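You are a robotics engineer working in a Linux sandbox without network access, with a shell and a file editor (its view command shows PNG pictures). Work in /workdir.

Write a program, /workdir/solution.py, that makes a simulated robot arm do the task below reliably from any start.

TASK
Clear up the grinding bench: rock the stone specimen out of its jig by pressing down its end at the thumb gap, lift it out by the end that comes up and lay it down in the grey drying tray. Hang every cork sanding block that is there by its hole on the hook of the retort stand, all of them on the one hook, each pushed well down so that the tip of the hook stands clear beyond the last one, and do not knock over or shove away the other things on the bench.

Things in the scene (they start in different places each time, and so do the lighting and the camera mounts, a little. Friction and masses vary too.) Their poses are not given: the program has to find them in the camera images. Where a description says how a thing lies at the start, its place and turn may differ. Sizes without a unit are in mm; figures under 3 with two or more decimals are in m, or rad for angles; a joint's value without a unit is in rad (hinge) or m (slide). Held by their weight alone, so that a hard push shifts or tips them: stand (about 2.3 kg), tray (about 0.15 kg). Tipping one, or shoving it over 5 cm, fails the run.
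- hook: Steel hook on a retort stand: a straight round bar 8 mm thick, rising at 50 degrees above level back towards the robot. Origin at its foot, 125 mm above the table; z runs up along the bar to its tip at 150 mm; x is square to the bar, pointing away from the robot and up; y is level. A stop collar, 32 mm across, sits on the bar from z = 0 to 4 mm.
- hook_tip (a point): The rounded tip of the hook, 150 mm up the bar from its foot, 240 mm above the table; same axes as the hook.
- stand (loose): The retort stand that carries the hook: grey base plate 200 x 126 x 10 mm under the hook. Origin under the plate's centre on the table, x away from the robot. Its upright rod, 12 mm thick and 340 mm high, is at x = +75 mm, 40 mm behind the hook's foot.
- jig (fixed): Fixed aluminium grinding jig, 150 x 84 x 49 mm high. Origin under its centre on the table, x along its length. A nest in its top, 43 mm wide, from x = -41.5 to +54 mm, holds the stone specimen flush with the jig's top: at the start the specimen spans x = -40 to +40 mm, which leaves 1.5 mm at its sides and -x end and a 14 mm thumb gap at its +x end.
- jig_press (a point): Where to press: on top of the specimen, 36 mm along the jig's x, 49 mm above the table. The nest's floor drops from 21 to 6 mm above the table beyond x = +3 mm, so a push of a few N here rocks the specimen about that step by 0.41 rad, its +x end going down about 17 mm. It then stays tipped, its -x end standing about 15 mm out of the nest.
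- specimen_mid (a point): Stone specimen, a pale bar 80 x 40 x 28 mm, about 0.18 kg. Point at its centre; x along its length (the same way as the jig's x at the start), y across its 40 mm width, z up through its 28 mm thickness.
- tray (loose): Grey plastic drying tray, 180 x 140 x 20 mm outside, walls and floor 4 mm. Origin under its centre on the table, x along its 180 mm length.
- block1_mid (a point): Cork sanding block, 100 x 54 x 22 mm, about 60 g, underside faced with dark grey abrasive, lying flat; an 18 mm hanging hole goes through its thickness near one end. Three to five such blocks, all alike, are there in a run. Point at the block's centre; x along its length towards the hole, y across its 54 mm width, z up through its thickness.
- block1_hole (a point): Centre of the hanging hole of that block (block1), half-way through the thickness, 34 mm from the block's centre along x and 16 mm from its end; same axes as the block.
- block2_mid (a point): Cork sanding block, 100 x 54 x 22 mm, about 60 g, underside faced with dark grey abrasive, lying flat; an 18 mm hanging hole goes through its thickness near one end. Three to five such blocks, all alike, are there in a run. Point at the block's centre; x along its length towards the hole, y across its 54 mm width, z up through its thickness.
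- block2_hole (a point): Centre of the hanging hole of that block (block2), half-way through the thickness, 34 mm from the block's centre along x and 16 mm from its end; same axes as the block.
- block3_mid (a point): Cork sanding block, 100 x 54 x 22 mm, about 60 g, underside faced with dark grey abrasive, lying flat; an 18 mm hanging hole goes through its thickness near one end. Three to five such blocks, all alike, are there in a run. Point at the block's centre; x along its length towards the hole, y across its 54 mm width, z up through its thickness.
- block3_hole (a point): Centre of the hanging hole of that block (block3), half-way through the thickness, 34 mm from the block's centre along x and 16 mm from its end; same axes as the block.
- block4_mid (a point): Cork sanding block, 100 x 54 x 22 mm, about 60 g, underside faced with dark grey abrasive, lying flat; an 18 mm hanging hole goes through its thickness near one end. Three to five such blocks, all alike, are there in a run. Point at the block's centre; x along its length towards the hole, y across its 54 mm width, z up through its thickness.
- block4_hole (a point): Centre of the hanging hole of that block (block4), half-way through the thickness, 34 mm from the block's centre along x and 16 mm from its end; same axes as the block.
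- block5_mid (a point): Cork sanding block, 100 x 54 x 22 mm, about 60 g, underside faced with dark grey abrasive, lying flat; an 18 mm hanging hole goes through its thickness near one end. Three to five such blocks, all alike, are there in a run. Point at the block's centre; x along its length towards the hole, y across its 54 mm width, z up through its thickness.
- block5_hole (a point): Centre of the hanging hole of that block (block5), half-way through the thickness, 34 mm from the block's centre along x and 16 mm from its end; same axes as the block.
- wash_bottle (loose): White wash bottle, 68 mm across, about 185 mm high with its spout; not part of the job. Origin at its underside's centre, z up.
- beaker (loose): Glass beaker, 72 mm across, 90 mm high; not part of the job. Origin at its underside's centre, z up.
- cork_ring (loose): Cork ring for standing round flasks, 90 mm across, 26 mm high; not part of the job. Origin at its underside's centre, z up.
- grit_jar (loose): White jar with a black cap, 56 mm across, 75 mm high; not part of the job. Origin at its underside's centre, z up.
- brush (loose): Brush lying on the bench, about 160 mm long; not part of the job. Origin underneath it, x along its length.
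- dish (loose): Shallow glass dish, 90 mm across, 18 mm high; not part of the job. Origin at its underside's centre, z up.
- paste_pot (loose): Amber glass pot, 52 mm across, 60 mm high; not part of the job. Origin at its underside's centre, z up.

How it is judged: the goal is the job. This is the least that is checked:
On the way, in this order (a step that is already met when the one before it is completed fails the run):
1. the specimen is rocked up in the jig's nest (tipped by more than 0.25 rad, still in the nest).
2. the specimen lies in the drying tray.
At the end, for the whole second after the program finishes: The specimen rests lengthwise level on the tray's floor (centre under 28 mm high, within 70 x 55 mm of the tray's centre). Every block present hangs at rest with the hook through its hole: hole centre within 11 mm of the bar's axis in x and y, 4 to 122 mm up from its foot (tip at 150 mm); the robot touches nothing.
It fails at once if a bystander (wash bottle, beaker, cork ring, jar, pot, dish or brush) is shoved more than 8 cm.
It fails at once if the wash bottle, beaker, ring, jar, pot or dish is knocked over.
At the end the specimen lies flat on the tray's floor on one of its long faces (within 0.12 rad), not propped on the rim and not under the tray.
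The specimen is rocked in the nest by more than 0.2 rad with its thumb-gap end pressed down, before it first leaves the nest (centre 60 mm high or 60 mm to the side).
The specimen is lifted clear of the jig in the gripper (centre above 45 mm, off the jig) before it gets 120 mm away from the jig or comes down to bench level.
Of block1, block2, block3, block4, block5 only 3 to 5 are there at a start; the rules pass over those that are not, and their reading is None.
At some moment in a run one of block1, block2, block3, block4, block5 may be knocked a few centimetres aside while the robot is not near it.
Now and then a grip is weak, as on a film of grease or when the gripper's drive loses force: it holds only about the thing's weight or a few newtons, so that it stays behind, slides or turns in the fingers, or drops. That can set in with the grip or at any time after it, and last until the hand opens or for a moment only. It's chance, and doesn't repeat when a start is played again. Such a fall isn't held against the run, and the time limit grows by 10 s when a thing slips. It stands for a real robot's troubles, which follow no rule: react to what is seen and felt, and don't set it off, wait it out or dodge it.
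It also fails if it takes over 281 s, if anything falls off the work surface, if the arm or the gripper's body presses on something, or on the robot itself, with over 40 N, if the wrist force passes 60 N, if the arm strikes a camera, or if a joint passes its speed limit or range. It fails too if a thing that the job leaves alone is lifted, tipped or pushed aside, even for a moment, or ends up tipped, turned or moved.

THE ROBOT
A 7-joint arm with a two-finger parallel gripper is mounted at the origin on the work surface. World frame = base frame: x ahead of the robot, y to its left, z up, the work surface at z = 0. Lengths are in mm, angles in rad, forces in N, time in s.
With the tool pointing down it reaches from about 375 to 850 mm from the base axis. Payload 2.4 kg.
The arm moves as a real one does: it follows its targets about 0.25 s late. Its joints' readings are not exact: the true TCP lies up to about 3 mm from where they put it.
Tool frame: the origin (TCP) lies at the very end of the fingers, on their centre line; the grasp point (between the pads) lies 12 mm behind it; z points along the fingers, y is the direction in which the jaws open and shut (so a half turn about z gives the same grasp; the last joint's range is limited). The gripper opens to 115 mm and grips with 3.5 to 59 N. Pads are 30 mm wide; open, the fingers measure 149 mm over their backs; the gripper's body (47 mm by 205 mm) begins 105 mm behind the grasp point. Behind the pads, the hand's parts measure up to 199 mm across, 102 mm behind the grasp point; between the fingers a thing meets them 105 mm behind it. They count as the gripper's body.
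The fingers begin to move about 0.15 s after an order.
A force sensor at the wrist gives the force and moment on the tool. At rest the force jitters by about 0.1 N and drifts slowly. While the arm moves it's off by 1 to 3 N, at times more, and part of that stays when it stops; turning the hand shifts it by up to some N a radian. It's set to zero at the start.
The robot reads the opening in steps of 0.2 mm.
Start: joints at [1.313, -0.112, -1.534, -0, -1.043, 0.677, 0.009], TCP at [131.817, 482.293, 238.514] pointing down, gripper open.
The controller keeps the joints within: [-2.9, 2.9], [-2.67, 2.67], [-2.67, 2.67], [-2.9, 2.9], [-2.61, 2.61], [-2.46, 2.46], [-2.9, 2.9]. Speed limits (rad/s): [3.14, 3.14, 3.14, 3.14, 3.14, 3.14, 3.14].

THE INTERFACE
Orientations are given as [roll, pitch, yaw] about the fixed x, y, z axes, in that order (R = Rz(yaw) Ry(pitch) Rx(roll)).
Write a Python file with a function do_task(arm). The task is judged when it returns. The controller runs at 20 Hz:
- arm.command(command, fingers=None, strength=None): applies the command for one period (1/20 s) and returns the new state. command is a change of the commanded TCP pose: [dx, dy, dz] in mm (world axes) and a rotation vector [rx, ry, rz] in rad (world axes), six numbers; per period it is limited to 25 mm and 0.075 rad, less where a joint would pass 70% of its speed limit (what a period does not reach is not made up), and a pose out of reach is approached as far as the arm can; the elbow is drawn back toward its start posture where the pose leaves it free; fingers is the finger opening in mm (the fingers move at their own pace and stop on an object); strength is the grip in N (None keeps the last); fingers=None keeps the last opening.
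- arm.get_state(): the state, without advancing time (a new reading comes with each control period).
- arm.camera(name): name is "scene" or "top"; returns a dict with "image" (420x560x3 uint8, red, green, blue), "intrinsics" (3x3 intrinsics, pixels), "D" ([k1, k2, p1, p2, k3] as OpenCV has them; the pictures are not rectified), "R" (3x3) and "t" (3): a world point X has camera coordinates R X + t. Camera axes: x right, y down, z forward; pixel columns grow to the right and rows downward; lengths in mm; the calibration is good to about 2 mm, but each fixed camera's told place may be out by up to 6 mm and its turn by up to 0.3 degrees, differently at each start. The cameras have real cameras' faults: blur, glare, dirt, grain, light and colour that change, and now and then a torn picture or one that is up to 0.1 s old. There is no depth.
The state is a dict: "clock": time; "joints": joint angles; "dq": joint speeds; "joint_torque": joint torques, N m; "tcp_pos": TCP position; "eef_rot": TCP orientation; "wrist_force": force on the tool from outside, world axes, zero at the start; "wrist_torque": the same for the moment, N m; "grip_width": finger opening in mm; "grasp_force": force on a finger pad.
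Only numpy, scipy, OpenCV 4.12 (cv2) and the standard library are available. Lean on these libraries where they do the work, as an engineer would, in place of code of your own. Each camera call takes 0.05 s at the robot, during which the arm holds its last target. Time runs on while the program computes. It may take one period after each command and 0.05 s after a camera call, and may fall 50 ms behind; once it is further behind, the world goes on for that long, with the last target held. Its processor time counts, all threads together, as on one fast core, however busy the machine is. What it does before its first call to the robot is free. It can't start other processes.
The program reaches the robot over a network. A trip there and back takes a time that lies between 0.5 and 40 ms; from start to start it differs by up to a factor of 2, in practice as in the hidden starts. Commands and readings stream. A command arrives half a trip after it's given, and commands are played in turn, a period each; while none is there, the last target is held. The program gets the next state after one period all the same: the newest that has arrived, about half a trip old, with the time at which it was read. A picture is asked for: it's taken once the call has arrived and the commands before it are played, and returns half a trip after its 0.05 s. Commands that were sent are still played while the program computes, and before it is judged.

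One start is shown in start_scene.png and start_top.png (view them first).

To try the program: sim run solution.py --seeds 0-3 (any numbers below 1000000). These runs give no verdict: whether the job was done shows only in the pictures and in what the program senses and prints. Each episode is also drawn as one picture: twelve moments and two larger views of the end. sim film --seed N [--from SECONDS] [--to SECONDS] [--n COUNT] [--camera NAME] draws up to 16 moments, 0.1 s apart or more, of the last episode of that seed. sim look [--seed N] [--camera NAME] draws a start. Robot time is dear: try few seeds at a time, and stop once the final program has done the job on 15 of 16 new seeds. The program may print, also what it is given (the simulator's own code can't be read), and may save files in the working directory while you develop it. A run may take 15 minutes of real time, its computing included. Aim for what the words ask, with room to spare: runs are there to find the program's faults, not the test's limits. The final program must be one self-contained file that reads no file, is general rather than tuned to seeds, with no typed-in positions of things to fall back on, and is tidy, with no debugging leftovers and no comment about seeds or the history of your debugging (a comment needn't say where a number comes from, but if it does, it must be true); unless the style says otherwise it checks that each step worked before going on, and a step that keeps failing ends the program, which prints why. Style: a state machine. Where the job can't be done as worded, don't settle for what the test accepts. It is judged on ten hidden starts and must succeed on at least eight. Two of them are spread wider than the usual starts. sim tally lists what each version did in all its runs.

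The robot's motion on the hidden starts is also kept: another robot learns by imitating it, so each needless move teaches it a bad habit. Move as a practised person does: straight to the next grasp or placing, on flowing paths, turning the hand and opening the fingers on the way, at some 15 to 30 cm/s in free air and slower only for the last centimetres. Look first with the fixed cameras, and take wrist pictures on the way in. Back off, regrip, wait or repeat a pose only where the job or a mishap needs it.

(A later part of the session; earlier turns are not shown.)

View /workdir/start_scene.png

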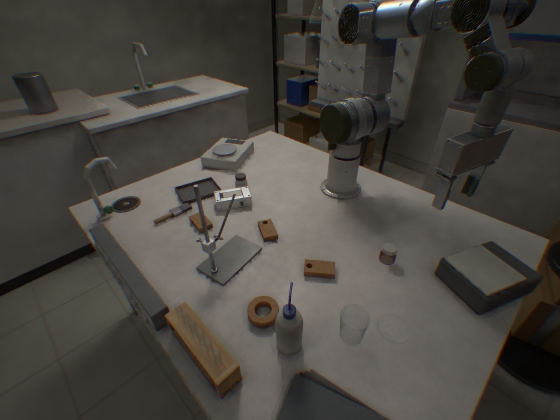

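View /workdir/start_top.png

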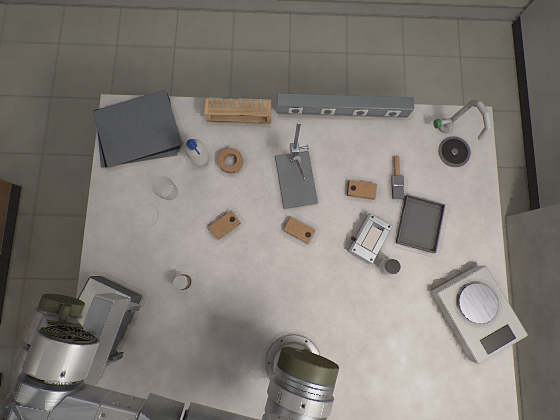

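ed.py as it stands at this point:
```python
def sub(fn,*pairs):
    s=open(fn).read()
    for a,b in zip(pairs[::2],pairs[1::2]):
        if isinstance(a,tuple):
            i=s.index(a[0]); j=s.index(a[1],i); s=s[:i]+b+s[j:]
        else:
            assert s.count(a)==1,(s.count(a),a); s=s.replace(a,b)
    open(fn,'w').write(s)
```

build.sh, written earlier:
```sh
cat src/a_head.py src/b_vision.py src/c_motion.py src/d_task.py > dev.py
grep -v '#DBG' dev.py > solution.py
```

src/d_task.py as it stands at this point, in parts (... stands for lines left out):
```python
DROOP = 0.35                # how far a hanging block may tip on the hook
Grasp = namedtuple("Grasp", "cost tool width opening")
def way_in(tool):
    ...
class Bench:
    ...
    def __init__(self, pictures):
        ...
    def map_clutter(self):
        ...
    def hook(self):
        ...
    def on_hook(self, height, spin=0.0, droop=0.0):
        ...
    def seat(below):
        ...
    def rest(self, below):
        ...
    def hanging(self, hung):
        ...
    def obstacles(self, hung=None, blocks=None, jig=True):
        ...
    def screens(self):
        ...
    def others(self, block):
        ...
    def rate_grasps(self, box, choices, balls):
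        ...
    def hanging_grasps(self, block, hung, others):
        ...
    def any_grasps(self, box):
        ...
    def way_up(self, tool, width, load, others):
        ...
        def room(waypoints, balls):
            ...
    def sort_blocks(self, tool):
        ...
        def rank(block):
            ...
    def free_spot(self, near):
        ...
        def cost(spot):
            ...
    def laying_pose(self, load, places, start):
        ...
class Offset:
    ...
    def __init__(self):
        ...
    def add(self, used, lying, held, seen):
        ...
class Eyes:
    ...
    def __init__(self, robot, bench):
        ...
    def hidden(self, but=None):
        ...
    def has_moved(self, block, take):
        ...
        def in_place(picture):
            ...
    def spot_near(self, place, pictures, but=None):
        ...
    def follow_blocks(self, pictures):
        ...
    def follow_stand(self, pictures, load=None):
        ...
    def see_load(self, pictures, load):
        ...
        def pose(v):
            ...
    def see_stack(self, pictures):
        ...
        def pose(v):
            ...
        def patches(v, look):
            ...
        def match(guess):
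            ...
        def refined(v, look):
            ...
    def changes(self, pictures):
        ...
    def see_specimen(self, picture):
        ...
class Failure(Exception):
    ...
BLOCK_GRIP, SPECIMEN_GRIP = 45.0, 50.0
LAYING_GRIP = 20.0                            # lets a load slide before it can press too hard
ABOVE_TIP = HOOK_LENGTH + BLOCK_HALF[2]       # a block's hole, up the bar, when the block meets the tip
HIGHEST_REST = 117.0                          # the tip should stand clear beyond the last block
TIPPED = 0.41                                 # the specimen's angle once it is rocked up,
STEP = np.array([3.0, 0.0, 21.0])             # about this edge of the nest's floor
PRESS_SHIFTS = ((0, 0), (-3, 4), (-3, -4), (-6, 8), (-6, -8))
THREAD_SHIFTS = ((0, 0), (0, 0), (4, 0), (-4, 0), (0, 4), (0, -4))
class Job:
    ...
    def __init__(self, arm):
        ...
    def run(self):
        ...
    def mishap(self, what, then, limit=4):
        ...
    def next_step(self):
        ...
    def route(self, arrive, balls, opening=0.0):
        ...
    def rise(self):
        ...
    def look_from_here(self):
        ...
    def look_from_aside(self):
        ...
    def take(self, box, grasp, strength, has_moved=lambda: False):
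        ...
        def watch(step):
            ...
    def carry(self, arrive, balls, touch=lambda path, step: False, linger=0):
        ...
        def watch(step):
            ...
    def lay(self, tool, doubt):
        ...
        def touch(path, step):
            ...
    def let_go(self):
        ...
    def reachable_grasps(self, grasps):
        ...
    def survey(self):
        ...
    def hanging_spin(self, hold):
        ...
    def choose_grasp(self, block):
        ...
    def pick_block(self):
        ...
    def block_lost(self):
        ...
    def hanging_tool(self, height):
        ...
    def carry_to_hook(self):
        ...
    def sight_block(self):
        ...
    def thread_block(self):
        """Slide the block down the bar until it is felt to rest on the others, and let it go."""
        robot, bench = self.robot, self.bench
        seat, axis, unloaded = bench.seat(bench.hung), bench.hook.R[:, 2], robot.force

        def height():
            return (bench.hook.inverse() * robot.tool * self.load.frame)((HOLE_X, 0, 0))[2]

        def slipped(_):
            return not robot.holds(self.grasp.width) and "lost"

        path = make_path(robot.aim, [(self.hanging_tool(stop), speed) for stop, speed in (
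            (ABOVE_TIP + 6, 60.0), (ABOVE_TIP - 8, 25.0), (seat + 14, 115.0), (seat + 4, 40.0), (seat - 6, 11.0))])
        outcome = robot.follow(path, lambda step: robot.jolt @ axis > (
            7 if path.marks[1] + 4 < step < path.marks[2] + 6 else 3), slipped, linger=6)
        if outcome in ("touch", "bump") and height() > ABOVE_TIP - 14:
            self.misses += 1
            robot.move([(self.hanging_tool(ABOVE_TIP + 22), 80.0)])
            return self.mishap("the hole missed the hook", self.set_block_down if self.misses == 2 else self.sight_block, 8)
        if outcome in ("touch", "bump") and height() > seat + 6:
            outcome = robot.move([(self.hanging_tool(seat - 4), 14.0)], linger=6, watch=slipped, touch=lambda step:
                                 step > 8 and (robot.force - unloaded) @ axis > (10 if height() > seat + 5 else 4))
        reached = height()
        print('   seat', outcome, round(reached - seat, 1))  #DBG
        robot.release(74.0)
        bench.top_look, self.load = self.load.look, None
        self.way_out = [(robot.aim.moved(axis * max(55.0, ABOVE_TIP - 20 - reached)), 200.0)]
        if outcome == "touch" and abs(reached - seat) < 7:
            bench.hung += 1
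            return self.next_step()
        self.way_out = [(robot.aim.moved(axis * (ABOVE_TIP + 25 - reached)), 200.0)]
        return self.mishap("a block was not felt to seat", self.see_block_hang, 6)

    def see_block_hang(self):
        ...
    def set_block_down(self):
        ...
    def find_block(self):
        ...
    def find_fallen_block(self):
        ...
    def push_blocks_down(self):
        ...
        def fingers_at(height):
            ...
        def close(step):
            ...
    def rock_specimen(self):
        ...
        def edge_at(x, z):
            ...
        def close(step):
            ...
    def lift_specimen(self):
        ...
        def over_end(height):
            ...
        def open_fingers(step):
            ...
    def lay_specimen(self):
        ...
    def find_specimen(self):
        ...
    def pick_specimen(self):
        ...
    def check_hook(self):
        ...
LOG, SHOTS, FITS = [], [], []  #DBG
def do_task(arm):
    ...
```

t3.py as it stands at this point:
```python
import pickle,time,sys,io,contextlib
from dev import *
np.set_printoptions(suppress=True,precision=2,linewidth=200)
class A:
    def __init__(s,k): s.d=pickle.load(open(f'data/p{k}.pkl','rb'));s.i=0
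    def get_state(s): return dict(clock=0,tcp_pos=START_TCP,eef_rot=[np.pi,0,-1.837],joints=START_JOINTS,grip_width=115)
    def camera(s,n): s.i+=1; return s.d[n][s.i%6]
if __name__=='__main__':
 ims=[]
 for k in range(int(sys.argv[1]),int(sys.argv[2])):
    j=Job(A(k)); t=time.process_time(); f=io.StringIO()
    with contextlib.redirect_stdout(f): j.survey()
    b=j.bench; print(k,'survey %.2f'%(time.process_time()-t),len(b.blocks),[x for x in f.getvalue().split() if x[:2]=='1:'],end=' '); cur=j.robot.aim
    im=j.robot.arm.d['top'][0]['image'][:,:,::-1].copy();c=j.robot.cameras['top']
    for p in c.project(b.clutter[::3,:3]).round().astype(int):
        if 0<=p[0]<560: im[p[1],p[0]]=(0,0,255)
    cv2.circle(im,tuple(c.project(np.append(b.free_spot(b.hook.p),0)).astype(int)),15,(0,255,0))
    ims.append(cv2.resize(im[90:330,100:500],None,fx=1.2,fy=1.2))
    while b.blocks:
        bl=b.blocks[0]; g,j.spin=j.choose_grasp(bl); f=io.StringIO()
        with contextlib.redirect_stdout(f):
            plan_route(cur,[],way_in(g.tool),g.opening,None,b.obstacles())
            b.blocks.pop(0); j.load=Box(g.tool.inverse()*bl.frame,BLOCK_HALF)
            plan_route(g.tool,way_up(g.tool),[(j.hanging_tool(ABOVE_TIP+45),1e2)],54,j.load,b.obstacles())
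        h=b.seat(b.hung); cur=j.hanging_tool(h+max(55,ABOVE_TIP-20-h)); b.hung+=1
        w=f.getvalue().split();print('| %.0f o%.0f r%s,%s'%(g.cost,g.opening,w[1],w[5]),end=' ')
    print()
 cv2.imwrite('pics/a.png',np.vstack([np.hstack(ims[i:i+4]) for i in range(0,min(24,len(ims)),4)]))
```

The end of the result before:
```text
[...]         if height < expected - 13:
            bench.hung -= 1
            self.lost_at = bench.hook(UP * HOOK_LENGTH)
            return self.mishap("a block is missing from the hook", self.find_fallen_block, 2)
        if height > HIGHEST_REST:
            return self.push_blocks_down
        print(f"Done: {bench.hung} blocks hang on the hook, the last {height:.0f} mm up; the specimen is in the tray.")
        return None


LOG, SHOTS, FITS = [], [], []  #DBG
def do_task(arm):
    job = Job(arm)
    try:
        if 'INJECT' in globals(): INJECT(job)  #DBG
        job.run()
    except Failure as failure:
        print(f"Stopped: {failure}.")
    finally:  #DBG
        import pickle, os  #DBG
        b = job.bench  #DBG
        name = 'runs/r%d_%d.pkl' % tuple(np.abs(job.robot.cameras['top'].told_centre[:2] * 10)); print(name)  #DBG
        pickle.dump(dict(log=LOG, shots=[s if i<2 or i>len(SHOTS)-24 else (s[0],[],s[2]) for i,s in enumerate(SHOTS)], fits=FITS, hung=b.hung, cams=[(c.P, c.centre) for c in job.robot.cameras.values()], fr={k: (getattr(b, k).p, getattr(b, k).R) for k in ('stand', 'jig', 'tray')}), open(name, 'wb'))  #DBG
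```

```bash
cd /workdir && export OMP_NUM_THREADS=1 OPENBLAS_NUM_THREADS=1 && python3 - <<'E'
from ed import sub
sub('src/d_task.py','(ABOVE_TIP + 6, 60.0), (ABOVE_TIP - 8, 25.0)','(ABOVE_TIP + 10, 60.0), (ABOVE_TIP - 11, 28.0)')
sub('t3.py','way_up(g.tool)','b.way_up(g.tool,54,j.load,b.blocks)')
E
sh build.sh; nproc; python3 t3.py 0 48
```

```bash
cd /workdir && cat src/b_vision.py; cat inject.py; sim tally
```

```text
1
0 survey 0.90 3 ['1:0.54/0.61'] | 0 o74 r50,29 | 0 o74 r38,24 | 0 o74 r11,11 
1 survey 0.84 5 [] | 0 o74 r50,39 | 0 o74 r13,34 | 0 o74 r38,29 | 0 o74 r37,31 | 0 o74 r19,18 
2 survey 1.01 4 ['1:0.58/0.00', '1:0.51/0.00', '1:0.62/0.00', '1:0.67/0.00', '1:0.70/0.00'] | 0 o74 r50,32 | 0 o74 r24,25 | 1 o66 r14,15 | 6 o74 r14,11 
3 survey 0.87 5 ['1:0.67/0.58'] | 1 o66 r50,38 | 0 o74 r30,36 | 0 o74 r28,28 | 0 o74 r24,19 | 4 o67 r15,12 
4 survey 0.98 5 ['1:0.40/0.25', '1:0.62/0.63'] | 0 o70 r50,41 | 0 o74 r28,37 | 0 o74 r33,26 | 0 o74 r39,25 | 0 o74 r12,15 
5 survey 0.81 4 ['1:0.61/0.61'] | 0 o74 r50,28 | 0 o74 r18,25 | 0 o74 r33,19 | 0 o71 r14,16 
6 survey 0.62 3 [] | 0 o74 r50,32 | 0 o74 r38,31 | 0 o74 r38,26 
7 survey 0.89 5 [] | 0 o74 r47,28 | 0 o68 r36,41 | 0 o74 r28,29 | 0 o74 r31,24 | 0 o74 r22,19 
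8 survey 0.74 3 ['1:0.69/0.64'] | 0 o74 r50,23 | 0 o74 r39,33 | 0 o74 r16,33 
9 survey 0.78 4 ['1:0.60/0.55'] | 0 o74 r50,34 | 0 o74 r38,34 | 0 o74 r14,27 | 0 o74 r11,10 
10 survey 0.66 3 ['1:0.50/0.40', '1:0.51/0.41'] | 0 o74 r50,25 | 0 o74 r12,11 | 0 o74 r10,15 
11 survey 0.92 4 ['1:0.41/0.00', '1:0.41/0.00', '1:0.58/0.63', '1:0.44/0.00'] | 0 o66 r50,39 | 0 o74 r38,21 | 0 o74 r31,18 | 0 o74 r13,13 
12 survey 0.71 3 [] | 0 o74 r39,16 | 0 o74 r35,34 | 0 o74 r11,19 
13 survey 0.98 4 [] | 8 o74 r18,11 | 0 o74 r30,30 | 0 o74 r36,16 | 0 o74 r13,13 
14 survey 0.72 5 [] | 0 o74 r50,36 | 0 o74 r23,24 | 0 o74 r21,16 | 0 o74 r38,29 | 0 o74 r14,30 
15 survey 0.92 5 [] | 0 o71 r21,15 | 0 o74 r36,35 | 0 o74 r32,33 | 0 o74 r25,17 | 0 o74 r11,17 
16 survey 0.84 5 ['1:0.56/0.55'] | 0 o74 r50,41 | 0 o67 r29,37 | 0 o74 r20,29 | 0 o74 r39,23 | 7 o74 r15,12 
17 survey 0.98 5 [] | 0 o74 r50,41 | 0 o74 r20,38 | 0 o74 r37,34 | 0 o74 r25,20 | 0 o74 r11,25 
18 survey 0.79 4 ['1:0.43/0.30', '1:0.43/0.25'] | 0 o74 r12,16 | 0 o74 r37,22 | 0 o74 r29,16 | 0 o74 r11,13 
19 survey 0.84 4 [] | 0 o74 r50,39 | 0 o74 r25,35 | 0 o74 r18,20 | 0 o74 r17,11 
20 survey 0.83 4 ['1:0.41/0.30', '1:0.41/0.24', '1:0.67/0.58', '1:0.62/0.00'] | 0 o74 r50,34 | 0 o74 r38,33 | 0 o74 r38,31 | 0 o74 r19,16 
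21 survey 0.75 3 [] | 0 o67 r50,39 | 0 o73 r38,29 | 0 o74 r13,17 
22 survey 0.71 3 ['1:0.63/0.53'] | 0 o73 r50,34 | 0 o74 r10,20 | 0 o74 r35,16 
23 survey 0.83 5 ['1:0.51/0.00', '1:0.72/0.00'] | 0 o74 r50,31 | 0 o74 r24,29 | 0 o74 r31,11 | 0 o69 r14,17 | 0 o72 r12,14 
24 survey 0.70 3 ['1:0.60/0.63'] | 0 o74 r50,24 | 2 o66 r28,11 | 0 o74 r15,11 
25 survey 0.59 3 [] | 0 o74 r50,37 | 0 o74 r24,22 | 0 o74 r12,17 
26 survey 0.68 3 ['1:0.55/0.61', '1:0.62/0.61'] | 0 o74 r50,22 | 0 o74 r11,10 | 0 o74 r22,21 
27 survey 0.87 5 ['1:0.47/0.23', '1:0.70/0.00', '1:0.48/0.23', '1:0.69/0.63'] | 2 o66 r22,16 | 0 o74 r15,35 | 0 o74 r38,33 | 0 o74 r12,20 | 0 o74 r15,11 
28 survey 0.76 4 ['1:0.57/0.00'] | 0 o74 r50,40 | 0 o74 r38,34 | 0 o74 r38,19 | 0 o74 r13,16 
29 survey 0.67 3 ['1:0.60/0.62'] | 0 o74 r50,33 | 0 o72 r23,16 | 0 o74 r15,11 
30 survey 0.75 3 [] | 0 o74 r50,39 | 0 o74 r20,34 | 0 o74 r14,28 
31 survey 0.87 4 ['1:0.49/0.25', '1:0.49/0.25', '1:0.68/0.59'] | 0 o74 r50,35 | 0 o74 r37,37 | 0 o74 r38,24 | 0 o74 r32,20 
32 survey 0.87 4 ['1:0.54/0.00', '1:0.75/0.00', '1:0.59/0.60'] | 0 o74 r50,36 | 0 o74 r22,35 | 0 o74 r34,21 | 0 o74 r19,14 
33 survey 1.01 5 [] | 0 o74 r50,40 | 0 o74 r22,29 | 0 o74 r29,16 | 0 o74 r13,21 | 0 o74 r21,20 
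34 survey 0.76 4 ['1:0.47/0.00', '1:0.63/0.00'] | 0 o74 r50,27 | 0 o74 r38,33 | 0 o73 r39,29 | 0 o74 r13,16 
35 survey 0.72 4 ['1:0.72/0.00'] | 0 o74 r50,35 | 0 o74 r13,24 | 0 o74 r25,14 | 0 o74 r14,14 
36 survey 0.80 4 ['1:0.60/0.59'] | 0 o68 r18,23 | 2 o66 r31,38 | 0 o74 r35,36 | 8 o74 r27,27 
37 survey 0.89 5 ['1:0.59/0.61'] | 0 o74 r50,34 | 0 o74 r38,37 | 0 o74 r29,22 | 0 o74 r27,23 | 0 o74 r26,33 
38 survey 0.73 5 [] | 0 o74 r50,39 | 0 o74 r15,34 | 0 o74 r38,16 | 0 o71 r12,18 | 0 o74 r34,14 
39 survey 0.94 4 [] | 0 o74 r50,41 | 0 o74 r24,39 | 0 o69 r32,28 | 2 o66 r20,21 
40 survey 0.91 5 ['1:0.74/0.00'] | 0 o74 r50,22 | 2 o74 r19,18 | 0 o74 r43,34 | 0 o74 r38,28 | 0 o74 r12,10 
41 survey 0.80 5 [] | 0 o74 r23,17 | 0 o74 r30,37 | 0 o74 r36,35 | 0 o74 r29,31 | 0 o74 r36,33 
42 survey 0.83 4 ['1:0.41/0.26', '1:0.52/0.68'] | 0 o74 r50,32 | 0 o74 r19,32 | 7 o74 r10,20 | 0 o74 r21,12 
43 survey 0.87 4 ['1:0.62/0.60'] | 0 o74 r10,21 | 0 o74 r24,34 | 0 o66 r10,30 | 0 o74 r12,17 
44 survey 0.73 3 ['1:0.50/0.66'] | 0 o74 r50,24 | 0 o74 r12,29 | 0 o74 r28,22 
45 survey 0.76 5 [] | 0 o74 r50,35 | 0 o74 r33,21 | 0 o74 r17,23 | 0 o74 r29,21 | 0 o74 r17,10 
46 survey 0.83 3 ['1:0.46/0.00', '1:0.60/0.00', '1:0.60/0.60', '1:0.65/0.00'] | 0 o74 r50,35 | 0 o74 r13,19 | 0 o74 r33,16 
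47 survey 0.73 3 ['1:0.64/0.61', '1:0.40/0.24'] | 0 o74 r50,39 | 0 o74 r39,40 | 0 o67 r27,31
```

```text


# ---------------------------------------------------------------- cameras

# Magnification of the red, green and blue image (colour fringes), measured for each lens.
CHANNEL_SCALE = {"top": (1.0002, 1.0, 0.9988), "scene": (1.005, 1.0, 0.995)}
BLUR = 0.45                 # width of an edge in a picture, as the scale of a logistic, pixels
BENCH_X, BENCH_Y = (90.0, 960.0), (-780.0, 780.0)      # the part of the bench that is searched


class Camera:
    """A fixed camera as a pinhole, with a correction to its told pose."""

    def __init__(self, name, shot):
        self.name = name
        self.K = np.array(shot["intrinsics"], float)
        self.told_R = np.array(shot["R"], float)
        self.told_centre = -self.told_R.T @ np.array(shot["t"], float)
        self.size = shot["image"].shape[1::-1]
        self.maps = [cv2.initUndistortRectifyMap(self.K * [scale, scale, 1], np.array(shot["D"], float),
                                                 None, self.K, self.size, cv2.CV_16SC2)
                     for scale in CHANNEL_SCALE[name]]
        self.correct(np.zeros(6))

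    def correct(self, error):
        self.centre = self.told_centre + error[:3]
        self.P = self.K @ turn(*error[3:]) @ self.told_R

    def project(self, points):
        q = (np.asarray(points) - self.centre) @ self.P.T
        return q[..., :2] / q[..., 2:]

    def on_plane(self, pixel, z):
        ray = np.linalg.solve(self.P, [pixel[0], pixel[1], 1.0])
        return self.centre + ray * (z - self.centre[2]) / ray[2]

    def pixels_per_mm(self, point):
        return self.K[0, 0] / ((point - self.centre) @ self.P[2])


class Picture:
    """An undistorted picture, its colours taken relative to those of the bench around."""

    def __init__(self, camera, images):
        self.camera = camera
        if len(images) == 3:
            a, b, c = images
            image = np.maximum(np.minimum(a, b), np.minimum(np.maximum(a, b), c))   # the median
        else:
            image = images[0]
        channels = [cv2.remap(channel, *maps, cv2.INTER_CUBIC, borderMode=cv2.BORDER_REPLICATE)
                    for channel, maps in zip(cv2.split(image), camera.maps)]
        red, green, blue = (self._relative(channel) for channel in channels)
        self.shade = green
        self.cork = red - blue
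        self.log = np.log(channels[1].astype(np.float32) + 8)

    def _relative(self, channel):
        small = cv2.resize(channel, None, fx=0.125, fy=0.125, interpolation=cv2.INTER_AREA)
        around = cv2.GaussianBlur(cv2.medianBlur(small, 13).astype(np.float32), (0, 0), 1.5)
        return (channel.astype(np.float32) + 4) / cv2.resize(around + 4, self.camera.size)


class PlanView:
    """A picture resampled on a level plane over the bench; columns run along x, rows along y."""

    def __init__(self, picture, image, z, cell=3.0):
        self.cell = cell
        self.origin = np.array([BENCH_X[0], BENCH_Y[0]])
        camera = picture.camera
        to_ray = np.column_stack([[cell, 0, 0], [0, cell, 0], np.append(self.origin, z) - camera.centre])
        size = (int(np.ptp(BENCH_X) / cell), int(np.ptp(BENCH_Y) / cell))
        self.image = cv2.warpPerspective(image, camera.P @ to_ray, size, borderMode=cv2.BORDER_REPLICATE,
                                         flags=cv2.INTER_CUBIC | cv2.WARP_INVERSE_MAP)

    def sample(self, image, points):
        at = (np.asarray(points)[..., :2] - self.origin) / self.cell
        return map_coordinates(image, [at[..., 1], at[..., 0]], order=1, mode="nearest")

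    def search(self, evidence, yaws):
        """Best level pose of a pattern. evidence(yaw) lists (image, points); the weakest counts most."""
        rim = int(125 / self.cell)
        rows, columns = self.image.shape
        best = (-np.inf, None)
        for yaw in yaws:
            parts = []
            for image, points in evidence(yaw):
                steps = np.rint(points @ turn(z=yaw)[:2, :2].T / self.cell).astype(int) + rim
                parts.append(sum(image[v:rows - 2 * rim + v, u:columns - 2 * rim + u] for u, v in steps))
            _, value, _, where = cv2.minMaxLoc(0.75 * np.min(parts, 0) + 0.25 * np.mean(parts, 0))
            if value > best[0]:
                best = (value, Frame.level(*(self.origin + (np.array(where) + rim) * self.cell), yaw))
        return best


# ---------------------------------------------------------------- jig, tray, stand, bottle

def find_dark_rectangle(view, half, yaws, taken):
    """The best-looking dark rectangle of that size, apart from the boxes already taken: score and pose."""
    smooth = cv2.GaussianBlur(view.image, (0, 0), 1.0)
    gx, gy = (cv2.Sobel(smooth, cv2.CV_32F, *d, scale=1 / 8) for d in ((1, 0), (0, 1)))
    for box, slope in itertools.product(taken, (gx, gy)):
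        outline = box.frame(CORNER_SIGNS[FACE_CORNERS[0]] * (box.half + 6))[:, :2] - view.origin
        cv2.fillConvexPoly(slope, np.rint(outline / view.cell).astype(np.int32), 0)
    spread = np.array([-0.85, -0.68, -0.5, 0.5, 0.68, 0.85])      # the clamp may hide a side's middle

    def evidence(yaw):
        c, s = float(np.cos(yaw)), float(np.sin(yaw))
        for axis, slope in enumerate((c * gx + s * gy, c * gy - s * gx)):
            for side in (-1, 1):
                points = np.column_stack([np.full(len(spread), side), spread])[:, ::1 - 2 * axis] * half[:2]
                yield np.clip(side * slope, -0.02, 0.1), points

    return view.search(evidence, yaws)


def find_jig(picture):
    """The jig by the four dark bolts in its top; its +x end is the one with the dark thumb gap."""
    view = PlanView(picture, picture.log, JIG_TOP, cell=2.5)
    smooth = cv2.GaussianBlur(view.image, (0, 0), 0.8)
    dots = None
    for bar in (np.ones((1, 7)), np.ones((7, 1)), np.eye(5), np.eye(5)[::-1]):
        dip = cv2.morphologyEx(smooth, cv2.MORPH_BLACKHAT, bar.astype(np.uint8))
        dots = dip if dots is None else np.minimum(dots, dip)
    wide = cv2.dilate(dots, np.ones((2, 2), np.uint8))
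    score, rough = view.search(lambda yaw: [(wide, bolt[None]) for bolt in JIG_BOLTS],
                               np.arange(-np.pi / 2, np.pi / 2, 0.04))
    blobs = cv2.GaussianBlur(view.image, (0, 0), 1.2) - cv2.GaussianBlur(view.image, (0, 0), 2.2)
    bolts = np.column_stack([JIG_BOLTS, np.zeros(4)])
    x, y, yaw = minimize(lambda v: view.sample(blobs, Frame.level(v[0], v[1], v[2] / 70)(bolts)).sum(),
                         [*rough.p[:2], rough.yaw * 70], method="Powell", options={"xtol": 0.02}).x
    gap = np.array([[u, v, 0] for u in (45, 48, 51, 54) for v in (-15, -7, 0, 7, 15)])
    ends = [Frame.level(x, y, wrap(yaw / 70 + half_turn)) for half_turn in (0, np.pi)]
    return score, min(ends, key=lambda jig: view.sample(view.image, jig(gap)).mean())


Edge = namedtuple("Edge", "camera point normal seen")


def measure_edge(picture, frame, a, b, reach, radius=0.0, inside=None):
    """Where the model line a-b lies in the picture, square to itself, searched within reach pixels.

    It is the outline of something dark if a point inside is given, else the axis of a round bar.
    """
    camera = picture.camera
    middle = (a + b) / 2
    start, centre, end = camera.project(frame([a, middle, b]))
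    normal = np.array([end[1] - start[1], start[0] - end[0]]) / np.linalg.norm(end - start)
    if inside is not None and normal @ (camera.project(frame(inside)) - centre) > 0:
        normal = -normal
    offsets = np.arange(-reach, reach + 0.01, 0.1)

    def profile(shift):
        at = np.linspace(start, end, 9)[:, None] + (offsets + shift)[:, None] * normal
        return map_coordinates(picture.shade, [at[..., 1], at[..., 0]], order=1, mode="nearest").mean(0)

    if inside is None:
        r = radius * camera.pixels_per_mm(frame(middle))
        left, right = profile(-r - 0.6) - profile(-r + 0.6), profile(r + 0.6) - profile(r - 0.6)
        response = np.sqrt(np.maximum(left * right, 0))
    else:
        response = profile(0.6) - profile(-0.6)
    best = np.argmax(uniform_filter1d(response, 5))
    if response[best] > 0.04 and 0 < best < len(offsets) - 1:
        return Edge(camera, middle, normal, centre + offsets[best] * normal)


def pieces(a, b, count):
    points = np.linspace(a, b, count + 1)
    return zip(points[:-1], points[1:])


def outline_edges(picture, frame, half, reach):
    """Edges along the outline of a dark, low box that stands on the bench."""
    eye = frame.inverse()(picture.camera.centre)
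    edges = []
    for axis, side in itertools.product((0, 1), (-1, 1)):
        middle = np.array([0, 0, 0.0 if side * eye[axis] > half[axis] else 2 * half[2]])
        middle[axis] = side * half[axis]
        along = np.eye(3)[1 - axis] * half * 0.9
        edges += [measure_edge(picture, frame, a, b, reach, inside=half * UP)
                  for a, b in pieces(middle - along, middle + along, 5)]
    return [edge for edge in edges if edge]


def stand_edges(picture, stand, reach):
    bars = [(6.0, [ROD_X, 0, 170], [ROD_X, 0, ROD_HEIGHT - 8]),
            (4.0, HOOK_IN_STAND(UP * 40), HOOK_IN_STAND(UP * (HOOK_LENGTH - 5)))]
    edges = [measure_edge(picture, stand, a, b, reach, radius)
             for radius, foot, top in bars for a, b in pieces(foot, top, 4)]
    return [edge for edge in edges if edge] + outline_edges(picture, stand, PLATE_HALF, reach)


def tray_edges(picture, tray, reach):
    return outline_edges(picture, tray, TRAY_HALF, reach)


def edge_errors(edges, frame):
    errors = []
    for camera, group in itertools.groupby(edges, lambda edge: edge.camera):
        _, points, normals, seen = zip(*group)
        errors.append(((camera.project(frame(points)) - seen) * normals).sum(1))
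    return np.concatenate(errors)


def fit_edges(edges, frame):
    fit = least_squares(lambda v: edge_errors(edges, Frame.level(*v)), [*frame.p[:2], frame.yaw],
                        loss="cauchy", f_scale=0.5, x_scale=[1, 1, 0.01], max_nfev=15)
    return Frame.level(*fit.x)


def fit_outline(pictures, measure, frame):
    """Pull a level pose onto the edges that measure finds. Returns the count that agree, and the pose."""
    for reach in (4.0, 2.0):
        edges = [edge for picture in pictures for edge in measure(picture, frame, reach)]
        if len(edges) < 6:
            return 0, frame
        frame = fit_edges(edges, frame)
    return int((np.abs(edge_errors(edges, frame)) < 0.8).sum()), frame


def find_stand(pictures, taken):
    """The stand is the dark rectangle with a rod and a hook above it; None if there is none."""
    tried = []
    for picture in pictures[::-1] * 3:
        view = PlanView(picture, picture.log, PLATE_HALF[2])
        plate = find_dark_rectangle(view, PLATE_HALF, np.arange(-1.0, 1.01, 0.05), taken)[1]
        tried.append(fit_outline(pictures, stand_edges, plate))
        if tried[-1][0] >= 40:
            break
        if tried[-1][0] < 26:
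            taken = taken + [Box(plate, PLATE_HALF)]
    agree, stand = max(tried, key=lambda fit: fit[0])
    print('stand',[t[0] for t in tried],end=' ')  #DBG
    return stand if agree >= 26 else None


def find_tray(pictures, taken):
    view = PlanView(pictures[0], pictures[0].log, TRAY_HALF[2])
    tray = find_dark_rectangle(view, TRAY_HALF, np.arange(-np.pi / 2, np.pi / 2, 0.06), taken)[1]
    agree, tray = fit_outline(pictures, tray_edges, tray)
    print('tray',agree,end=' ')  #DBG
    return tray if agree >= 14 else None


def calibrate(pictures, sightings, stand=None):
    """Correct the cameras' poses so that both views agree on the blocks and on the stand.

    sightings: for each block, the pixel of its top's centre in each picture. Returns the stand's pose.
    """
    cameras = [picture.camera for picture in pictures]
    doubt = np.tile([3.5] * 3 + [0.0025] * 3, 2)
    top = 2 * BLOCK_HALF[2]
    edges = [edge for picture in pictures for edge in stand_edges(picture, stand, 2.0)] if stand else []

    def errors(v):
        for camera, error in zip(cameras, (v[:12] * doubt).reshape(2, 6)):
            camera.correct(error)
        parts = [v[:12] * 0.5]
        parts += [(cameras[1].project(cameras[0].on_plane(a, top)) - b) / 0.8 for a, b in sightings]
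        if edges:
            parts.append(edge_errors(edges, nudged(stand, v[12:] * [1, 1, 0.01])) / 1.0)
        return np.concatenate(parts)

    v = least_squares(errors, np.zeros(15 if edges else 12), loss="soft_l1", f_scale=0.6, max_nfev=8).x
    errors(v)
    if edges: print('cal',(v[:12]*doubt*np.tile([1,1,1,1000,1000,1000],2)).round(1),errors(v)[12:12+2*len(sightings)].round(1),np.median(np.abs(errors(v)[12+2*len(sightings):])).round(2),end=' ')  #DBG
    return nudged(stand, v[12:] * [1, 1, 0.01]) if edges else stand


def find_bottle(picture):
    """The wash bottle's axis and the end of its spout, from the blue of its cap."""
    view = PlanView(picture, -picture.cork / (picture.shade + 0.3), CAP_HEIGHT)
    blue = cv2.GaussianBlur(view.image, (0, 0), 0.8)
    _, peak, _, cap = cv2.minMaxLoc(cv2.GaussianBlur(blue, (0, 0), 3))
    if peak < 0.15:
        return None
    labels = cv2.connectedComponents(cv2.dilate((blue > 0.4 * peak).astype(np.uint8), np.ones((3, 3))))[1]
    cells = np.argwhere((labels == labels[cap[::-1]]) & (blue > 0.4 * peak))[:, ::-1]
    spout = cells[np.argmax(np.linalg.norm(cells - cap, axis=1))]
    cap, spout = (np.append(view.origin + np.array(cell) * view.cell, CAP_HEIGHT) for cell in (cap, spout))
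    return cap, picture.camera.on_plane(picture.camera.project(spout), 180.0)


def find_clutter(picture, known):
    """Places on the bench where an outline shows that belongs to none of the known boxes."""
    smooth = cv2.GaussianBlur(picture.log, (0, 0), 1.3)
    slope = cv2.magnitude(*(cv2.Sobel(smooth, cv2.CV_32F, *d, scale=1 / 8) for d in ((1, 0), (0, 1))))
    slope[silhouette(picture.camera, known, 6)] = 0
    view = PlanView(picture, slope, 20.0)
    cells = cv2.dilate(view.image, np.ones((2, 2), np.uint8))[::2, ::2]
    return view.origin + 2 * view.cell * np.argwhere(cells > 0.012 + 2.5 * np.median(view.image))[:, ::-1]


# ---------------------------------------------------------------- blocks and specimen

FACE_NORMALS = np.array([[0, 0, 1], [0, 0, -1], [1, 0, 0], [-1, 0, 0], [0, 1, 0], [0, -1, 0]], float)
FACE_CORNERS = np.array([[1, 5, 7, 3], [0, 2, 6, 4], [4, 6, 7, 5], [0, 1, 3, 2], [2, 3, 7, 6], [0, 4, 5, 1]])

# How a box shows in a picture: for each channel, the usual level of its six faces and of its hole.
Look = namedtuple("Look", "cork shade hole")
CORK_UP = Look(np.array([1, 0, 0.7, 0.7, 0.7, 0.7, 0.25]), np.array([0.6, 0.45, 0.45, 0.45, 0.45, 0.45, 0.25]), True)
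ABRASIVE_UP = Look(CORK_UP.cork[[1, 0, 2, 3, 4, 5, 6]], CORK_UP.shade[[1, 0, 2, 3, 4, 5, 6]], True)
Box = namedtuple("Box", "frame half look", defaults=[None])


def box_cover(camera, box, pixels):
    """The share of each pixel that each face of a box covers; last, that of the hole's mouth."""
    frame, half, look = box
    eye = frame.inverse()(camera.centre)
    facing = np.flatnonzero(FACE_NORMALS @ eye > np.abs(FACE_NORMALS) @ half)
    quads = camera.project(frame(CORNER_SIGNS * half))[FACE_CORNERS[facing]]
    sides = np.roll(quads, -1, 1) - quads
    inward = sides[..., ::-1] * [1, -1] / (np.linalg.norm(sides, axis=2, keepdims=True) * BLUR + 1e-9)
    within = expit((inward @ pixels.T - (inward * quads).sum(2, keepdims=True)).astype(np.float32))
    cover = np.zeros((7, len(pixels)), np.float32)
    cover[facing] = np.prod(np.maximum(within[:, :2] + within[:, 2:] - 1, 0), axis=1)
    if look.hole and facing[0] < 2:
        mouth = np.array([HOLE_X, 0, half[2] * np.sign(eye[2])]) + HOLE_RADIUS * np.diag([1, 1, 0])
        x, y, centre = camera.project(frame(mouth))
        away = pixels - centre + 1e-3
        radii = np.linalg.norm(away @ np.linalg.pinv(np.array([x - centre, y - centre])), axis=1)
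        cover[6] = cover[facing[0]] * expit(np.linalg.norm(away, axis=1) * (1 / (radii + 1e-9) - 1) / BLUR)
        cover[facing[0]] -= cover[6]
    return cover


def silhouette(camera, boxes, grow=0):
    mask = np.zeros(camera.size[::-1], np.uint8)
    for box in boxes:
        corners = np.rint(camera.project(box.frame(CORNER_SIGNS * box.half))).astype(np.int32)
        cv2.fillConvexPoly(mask, cv2.convexHull(corners), 1)
    return cv2.dilate(mask, np.ones((2 * grow + 1,) * 2, np.uint8)) > 0


class Change:
    """A picture less the first one from its camera, out of which the blocks have been painted."""

    def __init__(self, picture, first, blocks):
        self.camera = picture.camera
        gone = silhouette(self.camera, blocks, 5)
        self.before = {"cork": np.where(gone, 0, first.cork), "shade": np.where(gone, 1, first.shade)}
        self.cork = picture.cork - self.before["cork"]
        self.shade = picture.shade - self.before["shade"]
        self.shade -= np.median(self.shade, axis=1, keepdims=True)        # flicker comes in bands


class Patch:
    """The pixels around a box in one channel of a picture, to be compared with a drawing of the box."""

    def __init__(self, picture, box, hidden=None, channel="cork"):
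        self.camera, self.box, self.levels = picture.camera, box, getattr(box.look, channel)
        mask = silhouette(self.camera, [box], 4)
        if hidden is not None:
            mask &= ~hidden
        self.pixels = np.argwhere(mask)[:, ::-1].astype(float)
        self.ramps = (self.pixels - self.camera.project(box.frame.p)).T / 12       # glare fades a box unevenly
        self.values = getattr(picture, channel)[mask]
        if isinstance(picture, Change):
            self.before, self.unit = picture.before[channel][mask], {"cork": 0.12, "shade": 0.25}[channel]
        else:
            self.before, self.unit = 0.0, max(self.values.std(), 0.03) if mask.any() else 1.0
        self.variation = np.var(self.values / self.unit) * len(self.values) if mask.any() else 0.0
        self.contrast = 0.0

    def errors(self, frame):
        """Drawing less picture. The faces' levels are fitted, and drawn towards the usual ones."""
        cover = box_cover(self.camera, self.box._replace(frame=frame), self.pixels)
        usual = self.levels @ cover
        terms = np.vstack([cover, usual, usual * self.ramps, np.ones(len(usual))])
        wanted = self.values + self.before * cover.sum(0)
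        weights = np.linalg.solve(terms @ terms.T + np.diag([6.0] * 7 + [1e-3, 8.0, 8.0, 1e-3]), terms @ wanted)
        self.contrast = weights[7]
        return (weights @ terms - wanted) / self.unit

    def explained(self, frame):
        """How much of the patch's variation the drawing accounts for."""
        left = np.sum(self.errors(frame) ** 2)
        return self.variation - left if self.contrast > 0.05 else 0.0

    def match(self, frame):
        return self.explained(frame) / max(self.variation, 1.0)


def fit_box(patches, place, scales, rounds=10):
    """Fit the numbers v of the pose place(v), from zero; scales says how far each is expected to go."""
    def errors(u):
        frame = place(u * scales)
        return np.concatenate([patch.errors(frame) for patch in patches] + [0.3 * u])

    def jacobian(u):
        here = errors(u)
        return np.column_stack([(errors(u + step) - here) / 0.02 for step in 0.02 * np.eye(len(u))])

    scales = np.array(scales, float)
    fit = least_squares(errors, np.zeros(len(scales)), jacobian, loss="soft_l1", f_scale=0.35,
                        max_nfev=rounds, xtol=3e-3, ftol=1e-3)
    return fit.x * scales


def nudged(frame, v):
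    """The frame shifted by v[:2] over the bench and turned by v[2] about the vertical."""
    return Frame(frame.p + [v[0], v[1], 0], turn(z=v[2]) @ frame.R)


def fit_lying(picture, block, hidden=None, rounds=10):
    """Refine the level pose of a block. Returns how well it matches, and the block."""
    patch = Patch(picture, block, hidden)
    frame = nudged(block.frame, fit_box([patch], lambda v: nudged(block.frame, v), (8, 8, 0.2), rounds))
    return patch.match(frame), block._replace(frame=frame)


def slide_drawing(camera, image, levels, box, turns, reach, method=cv2.TM_CCOEFF_NORMED):
    """Slide drawings of a box, turned about the vertical, by up to reach mm; the best score and box."""
    scale = camera.pixels_per_mm(box.frame.p)
    size, slack = int(np.linalg.norm(box.half) * scale) + 5, int(reach * scale) + 1
    middle = camera.project(box.frame.p)
    window = cv2.getRectSubPix(image.astype(np.float32), (2 * (size + slack) + 1,) * 2, tuple(np.rint(middle)))
    pixels = np.mgrid[-size:size + 1, -size:size + 1][::-1].reshape(2, -1).T + np.rint(middle)
    best = (-np.inf, box)
    for angle in turns:
        frame = nudged(box.frame, (0, 0, angle))
        drawing = (levels @ box_cover(camera, box._replace(frame=frame), pixels)).reshape(2 * size + 1, -1)
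        _, score, _, where = cv2.minMaxLoc(cv2.matchTemplate(window, drawing.astype(np.float32), method))
        if score > best[0]:
            best = (score, box._replace(frame=Frame(camera.on_plane(middle + where - slack, frame.p[2]), frame.R)))
    return best


HALF_CIRCLE = np.arange(0, np.pi, np.pi / 10)
HALF_TURN = Frame(R=turn(z=np.pi))


def spot_block(picture, place, reach, hidden=None):
    """The block lying cork side up that best fits one picture near a place: its match, and the block."""
    block = Box(Frame((*place[:2], BLOCK_HALF[2])), BLOCK_HALF, CORK_UP._replace(hole=False))
    image = picture.cork if hidden is None else picture.cork * ~hidden
    score, block = slide_drawing(picture.camera, image, CORK_UP.cork, block, HALF_CIRCLE, reach)
    if score < 0.55:
        return 0.0, block
    block = fit_lying(picture, block, hidden, rounds=5)[1]._replace(look=CORK_UP)
    frame = max((block.frame, block.frame * HALF_TURN), key=Patch(picture, block, hidden).match)
    return fit_lying(picture, block._replace(frame=frame), hidden, rounds=6)


def cork_spots(picture):
    """Centres of the cork-coloured areas within reach that are wide enough to be a block."""
    view = PlanView(picture, picture.cork / (picture.shade + 0.3), 2 * BLOCK_HALF[2])
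    mask = (cv2.GaussianBlur(view.image, (0, 0), 1.5) > 0.11).astype(np.uint8)
    depth = cv2.distanceTransform(mask, cv2.DIST_L2, 3) * view.cell
    spots = []
    while len(spots) < 20:
        _, thickness, _, where = cv2.minMaxLoc(depth)
        if thickness < 10:
            break
        spots.append(view.origin + np.array(where) * view.cell)
        cv2.circle(depth, where, int(52 / view.cell), 0, -1)
    return [spot for spot in spots if np.hypot(*spot) < 850]


def find_flat_blocks(pictures):
    """Each block's (match, block) in either picture, before the cameras have been made to agree."""
    pairs = []
    for first in (0, 1):
        seen, other = pictures[first], pictures[1 - first]
        for spot in cork_spots(seen):
            known = np.array([pair[first][1].frame.p[:2] for pair in pairs] + [[0, 0]])
            if np.linalg.norm(known - spot, axis=1).min() < 50:
                continue
            match, block = spot_block(seen, spot, 30)
            if match < 0.4 or np.linalg.norm(known - block.frame.p[:2], axis=1).min() < 45:
                continue
            second = fit_lying(other, slide_drawing(other.camera, other.cork, CORK_UP.cork, block, [0], 22)[1])
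            print('%d:%.2f/%.2f' % (first, match, second[0]), end=' ')  #DBG
            if max(match, second[0]) > 0.88 or match + second[0] > 1.55:
                pairs.append([(match, block), second][::1 - 2 * first])
    return pairs


BLOCK_RESTS = [Box(Frame(UP * BLOCK_HALF[2]), BLOCK_HALF, CORK_UP),
               Box(Frame(UP * BLOCK_HALF[2]), BLOCK_HALF, ABRASIVE_UP),
               Box(Frame(UP * BLOCK_HALF[1], turn(x=np.pi / 2)), BLOCK_HALF, CORK_UP),
               Box(Frame(UP * BLOCK_HALF[0], turn(y=np.pi / 2)), BLOCK_HALF, CORK_UP)]
SUPPORTS = (0.0, 2 * PLATE_HALF[2], 2 * BLOCK_HALF[2], JIG_TOP)


def find_fallen_block(changes, hidden, place):
    """A block that has newly come to lie near a place, any way up: how well it fits, and the block."""
    def patches(box):
        return [Patch(change, box, hidden[change.camera], channel)
                for change in changes for channel in ("cork", "shade")]

    def worth(box):
        return sum(patch.explained(box.frame) for patch in patches(box))

    def refined(box, tilt=0.05):
        def pose(v):
            return Frame(box.frame.p + v[:3], turn(*v[3:]) @ box.frame.R)
        return box._replace(frame=pose(fit_box(patches(box), pose, (8, 8, 4, tilt, tilt, 0.2), 7)))

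    guesses = []
    for rest, change in itertools.product(BLOCK_RESTS, changes):
        camera = change.camera
        image, levels = (change.cork, rest.look.cork) if rest.look is CORK_UP else (change.shade, rest.look.shade - 1)
        box = slide_drawing(camera, image * ~hidden[camera], levels, rest._replace(frame=rest.frame.moved(place)),
                            HALF_CIRCLE, 300, cv2.TM_CCOEFF)[1]
        pixel = camera.project(box.frame.p)
        guesses.append(max((box._replace(frame=Frame(camera.on_plane(pixel, rest.frame.p[2] + under), box.frame.R))
                            for under in SUPPORTS), key=worth))
    box = max((refined(box) for box in sorted(guesses, key=worth)[-4:]), key=worth)
    box = refined(max((Box(box.frame * ends, BLOCK_HALF, look) for ends in (Frame(), HALF_TURN)
                       for look in (CORK_UP, ABRASIVE_UP)), key=worth))
    if box.frame.R[2, 2] > np.cos(0.16):
        box = refined(box._replace(frame=Frame(box.frame.p, turn(z=box.frame.yaw))), tilt=1e-6)
        if box.frame.p[2] < BLOCK_HALF[2] + 4.5:
            box = box._replace(frame=Frame(changes[0].camera.on_plane(changes[0].camera.project(box.frame.p),
                                                                      BLOCK_HALF[2]), box.frame.R))
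    return worth(box) / max(sum(patch.variation for patch in patches(box)), 600.0), box


def find_fallen_specimen(change, hidden):
    """The specimen as a pale rectangle that was not there at first: how clear it is, and the box."""
    found = []
    for order, trust in (([0, 1, 2], 1.0), ([0, 2, 1], 0.95), ([1, 2, 0], 0.65)):
        half = SPECIMEN_HALF[order]
        view = PlanView(change, -change.shade * ~hidden, 2 * half[2], cell=2.5)
        score, frame = find_dark_rectangle(view, half, np.arange(-np.pi / 2, np.pi / 2, 0.07), [])
        found.append((score * trust, Box(frame.moved(UP * half[2]), half)))
    return max(found, key=lambda pair: pair[0])

def INJECT(job):
    """Test only: let the fingers go slack at a chosen moment of a carry."""
    import os,json
    r=job.robot; real=r.arm.command; plan=None; st={'state':None,'n':0,'count':{},'until':0}
    rng=np.random.default_rng(int.from_bytes(os.urandom(4),'big'))
    plan=json.load(open('/workdir/plan.json'))
    todo={(a,b):rng.uniform(c,d) for a,b,c,d in plan}
    for name in {p[0] for p in plan}:
        def wrapf(f,name):
            def g():
                st['count'][name]=st['count'].get(name,0)+1; st['state']=(name,st['count'][name]); st['n']=0
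                o=f(); st['state']=None; return o
            g.__name__=name; return g
        setattr(job,name,wrapf(getattr(job,name),name))
    class Arm:
        def __getattr__(s,k): return getattr(arm,k)
        def command(s,c,f=None,k=None):
            st['n']+=1
            if st['state'] in todo and st['n']*.05>todo[st['state']]:
                print('   INJECT',st['state'],round(todo.pop(st['state']),1),r.tool.p.round()); st['until']=5; st['w']=r.width+2.5
            if st['until']>0: st['until']-=1; f=st['w']
            return arm.command(c,f,k)
    arm=r.arm; r.arm=Arm()
version 1, probe.py: 2 runs, on seeds 0-1; peak wrist force 1 N, highest fall 0 mm
version 2, probe.py: 46 runs, on seeds 2-47; peak wrist force 1 N, highest fall 0 mm
version 3, probe2.py: 1 runs, on seeds 6; peak wrist force 1 N, highest fall 0 mm
version 4, dev.py: 2 runs, on seeds 1-2; peak wrist force 61 N, highest fall 0 mm
version 5, dev.py: 4 runs, on seeds 1-4; peak wrist force 14 N, highest fall 1 mm
version 6, collect.py: 4 runs, on seeds 9,11,14,20; peak wrist force 36 N, highest fall 138 mm
version 7, dev.py: 4 runs, on seeds 1,3-5; peak wrist force 17 N, highest fall 1 mm
version 8, inj.py: 4 runs, on seeds 6-8,10; peak wrist force 35 N, highest fall 167 mm
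version 9, inj.py: 4 runs, on seeds 7,12-13,15; peak wrist force 26 N, highest fall 180 mm
The program as it stands hasn't run.
```

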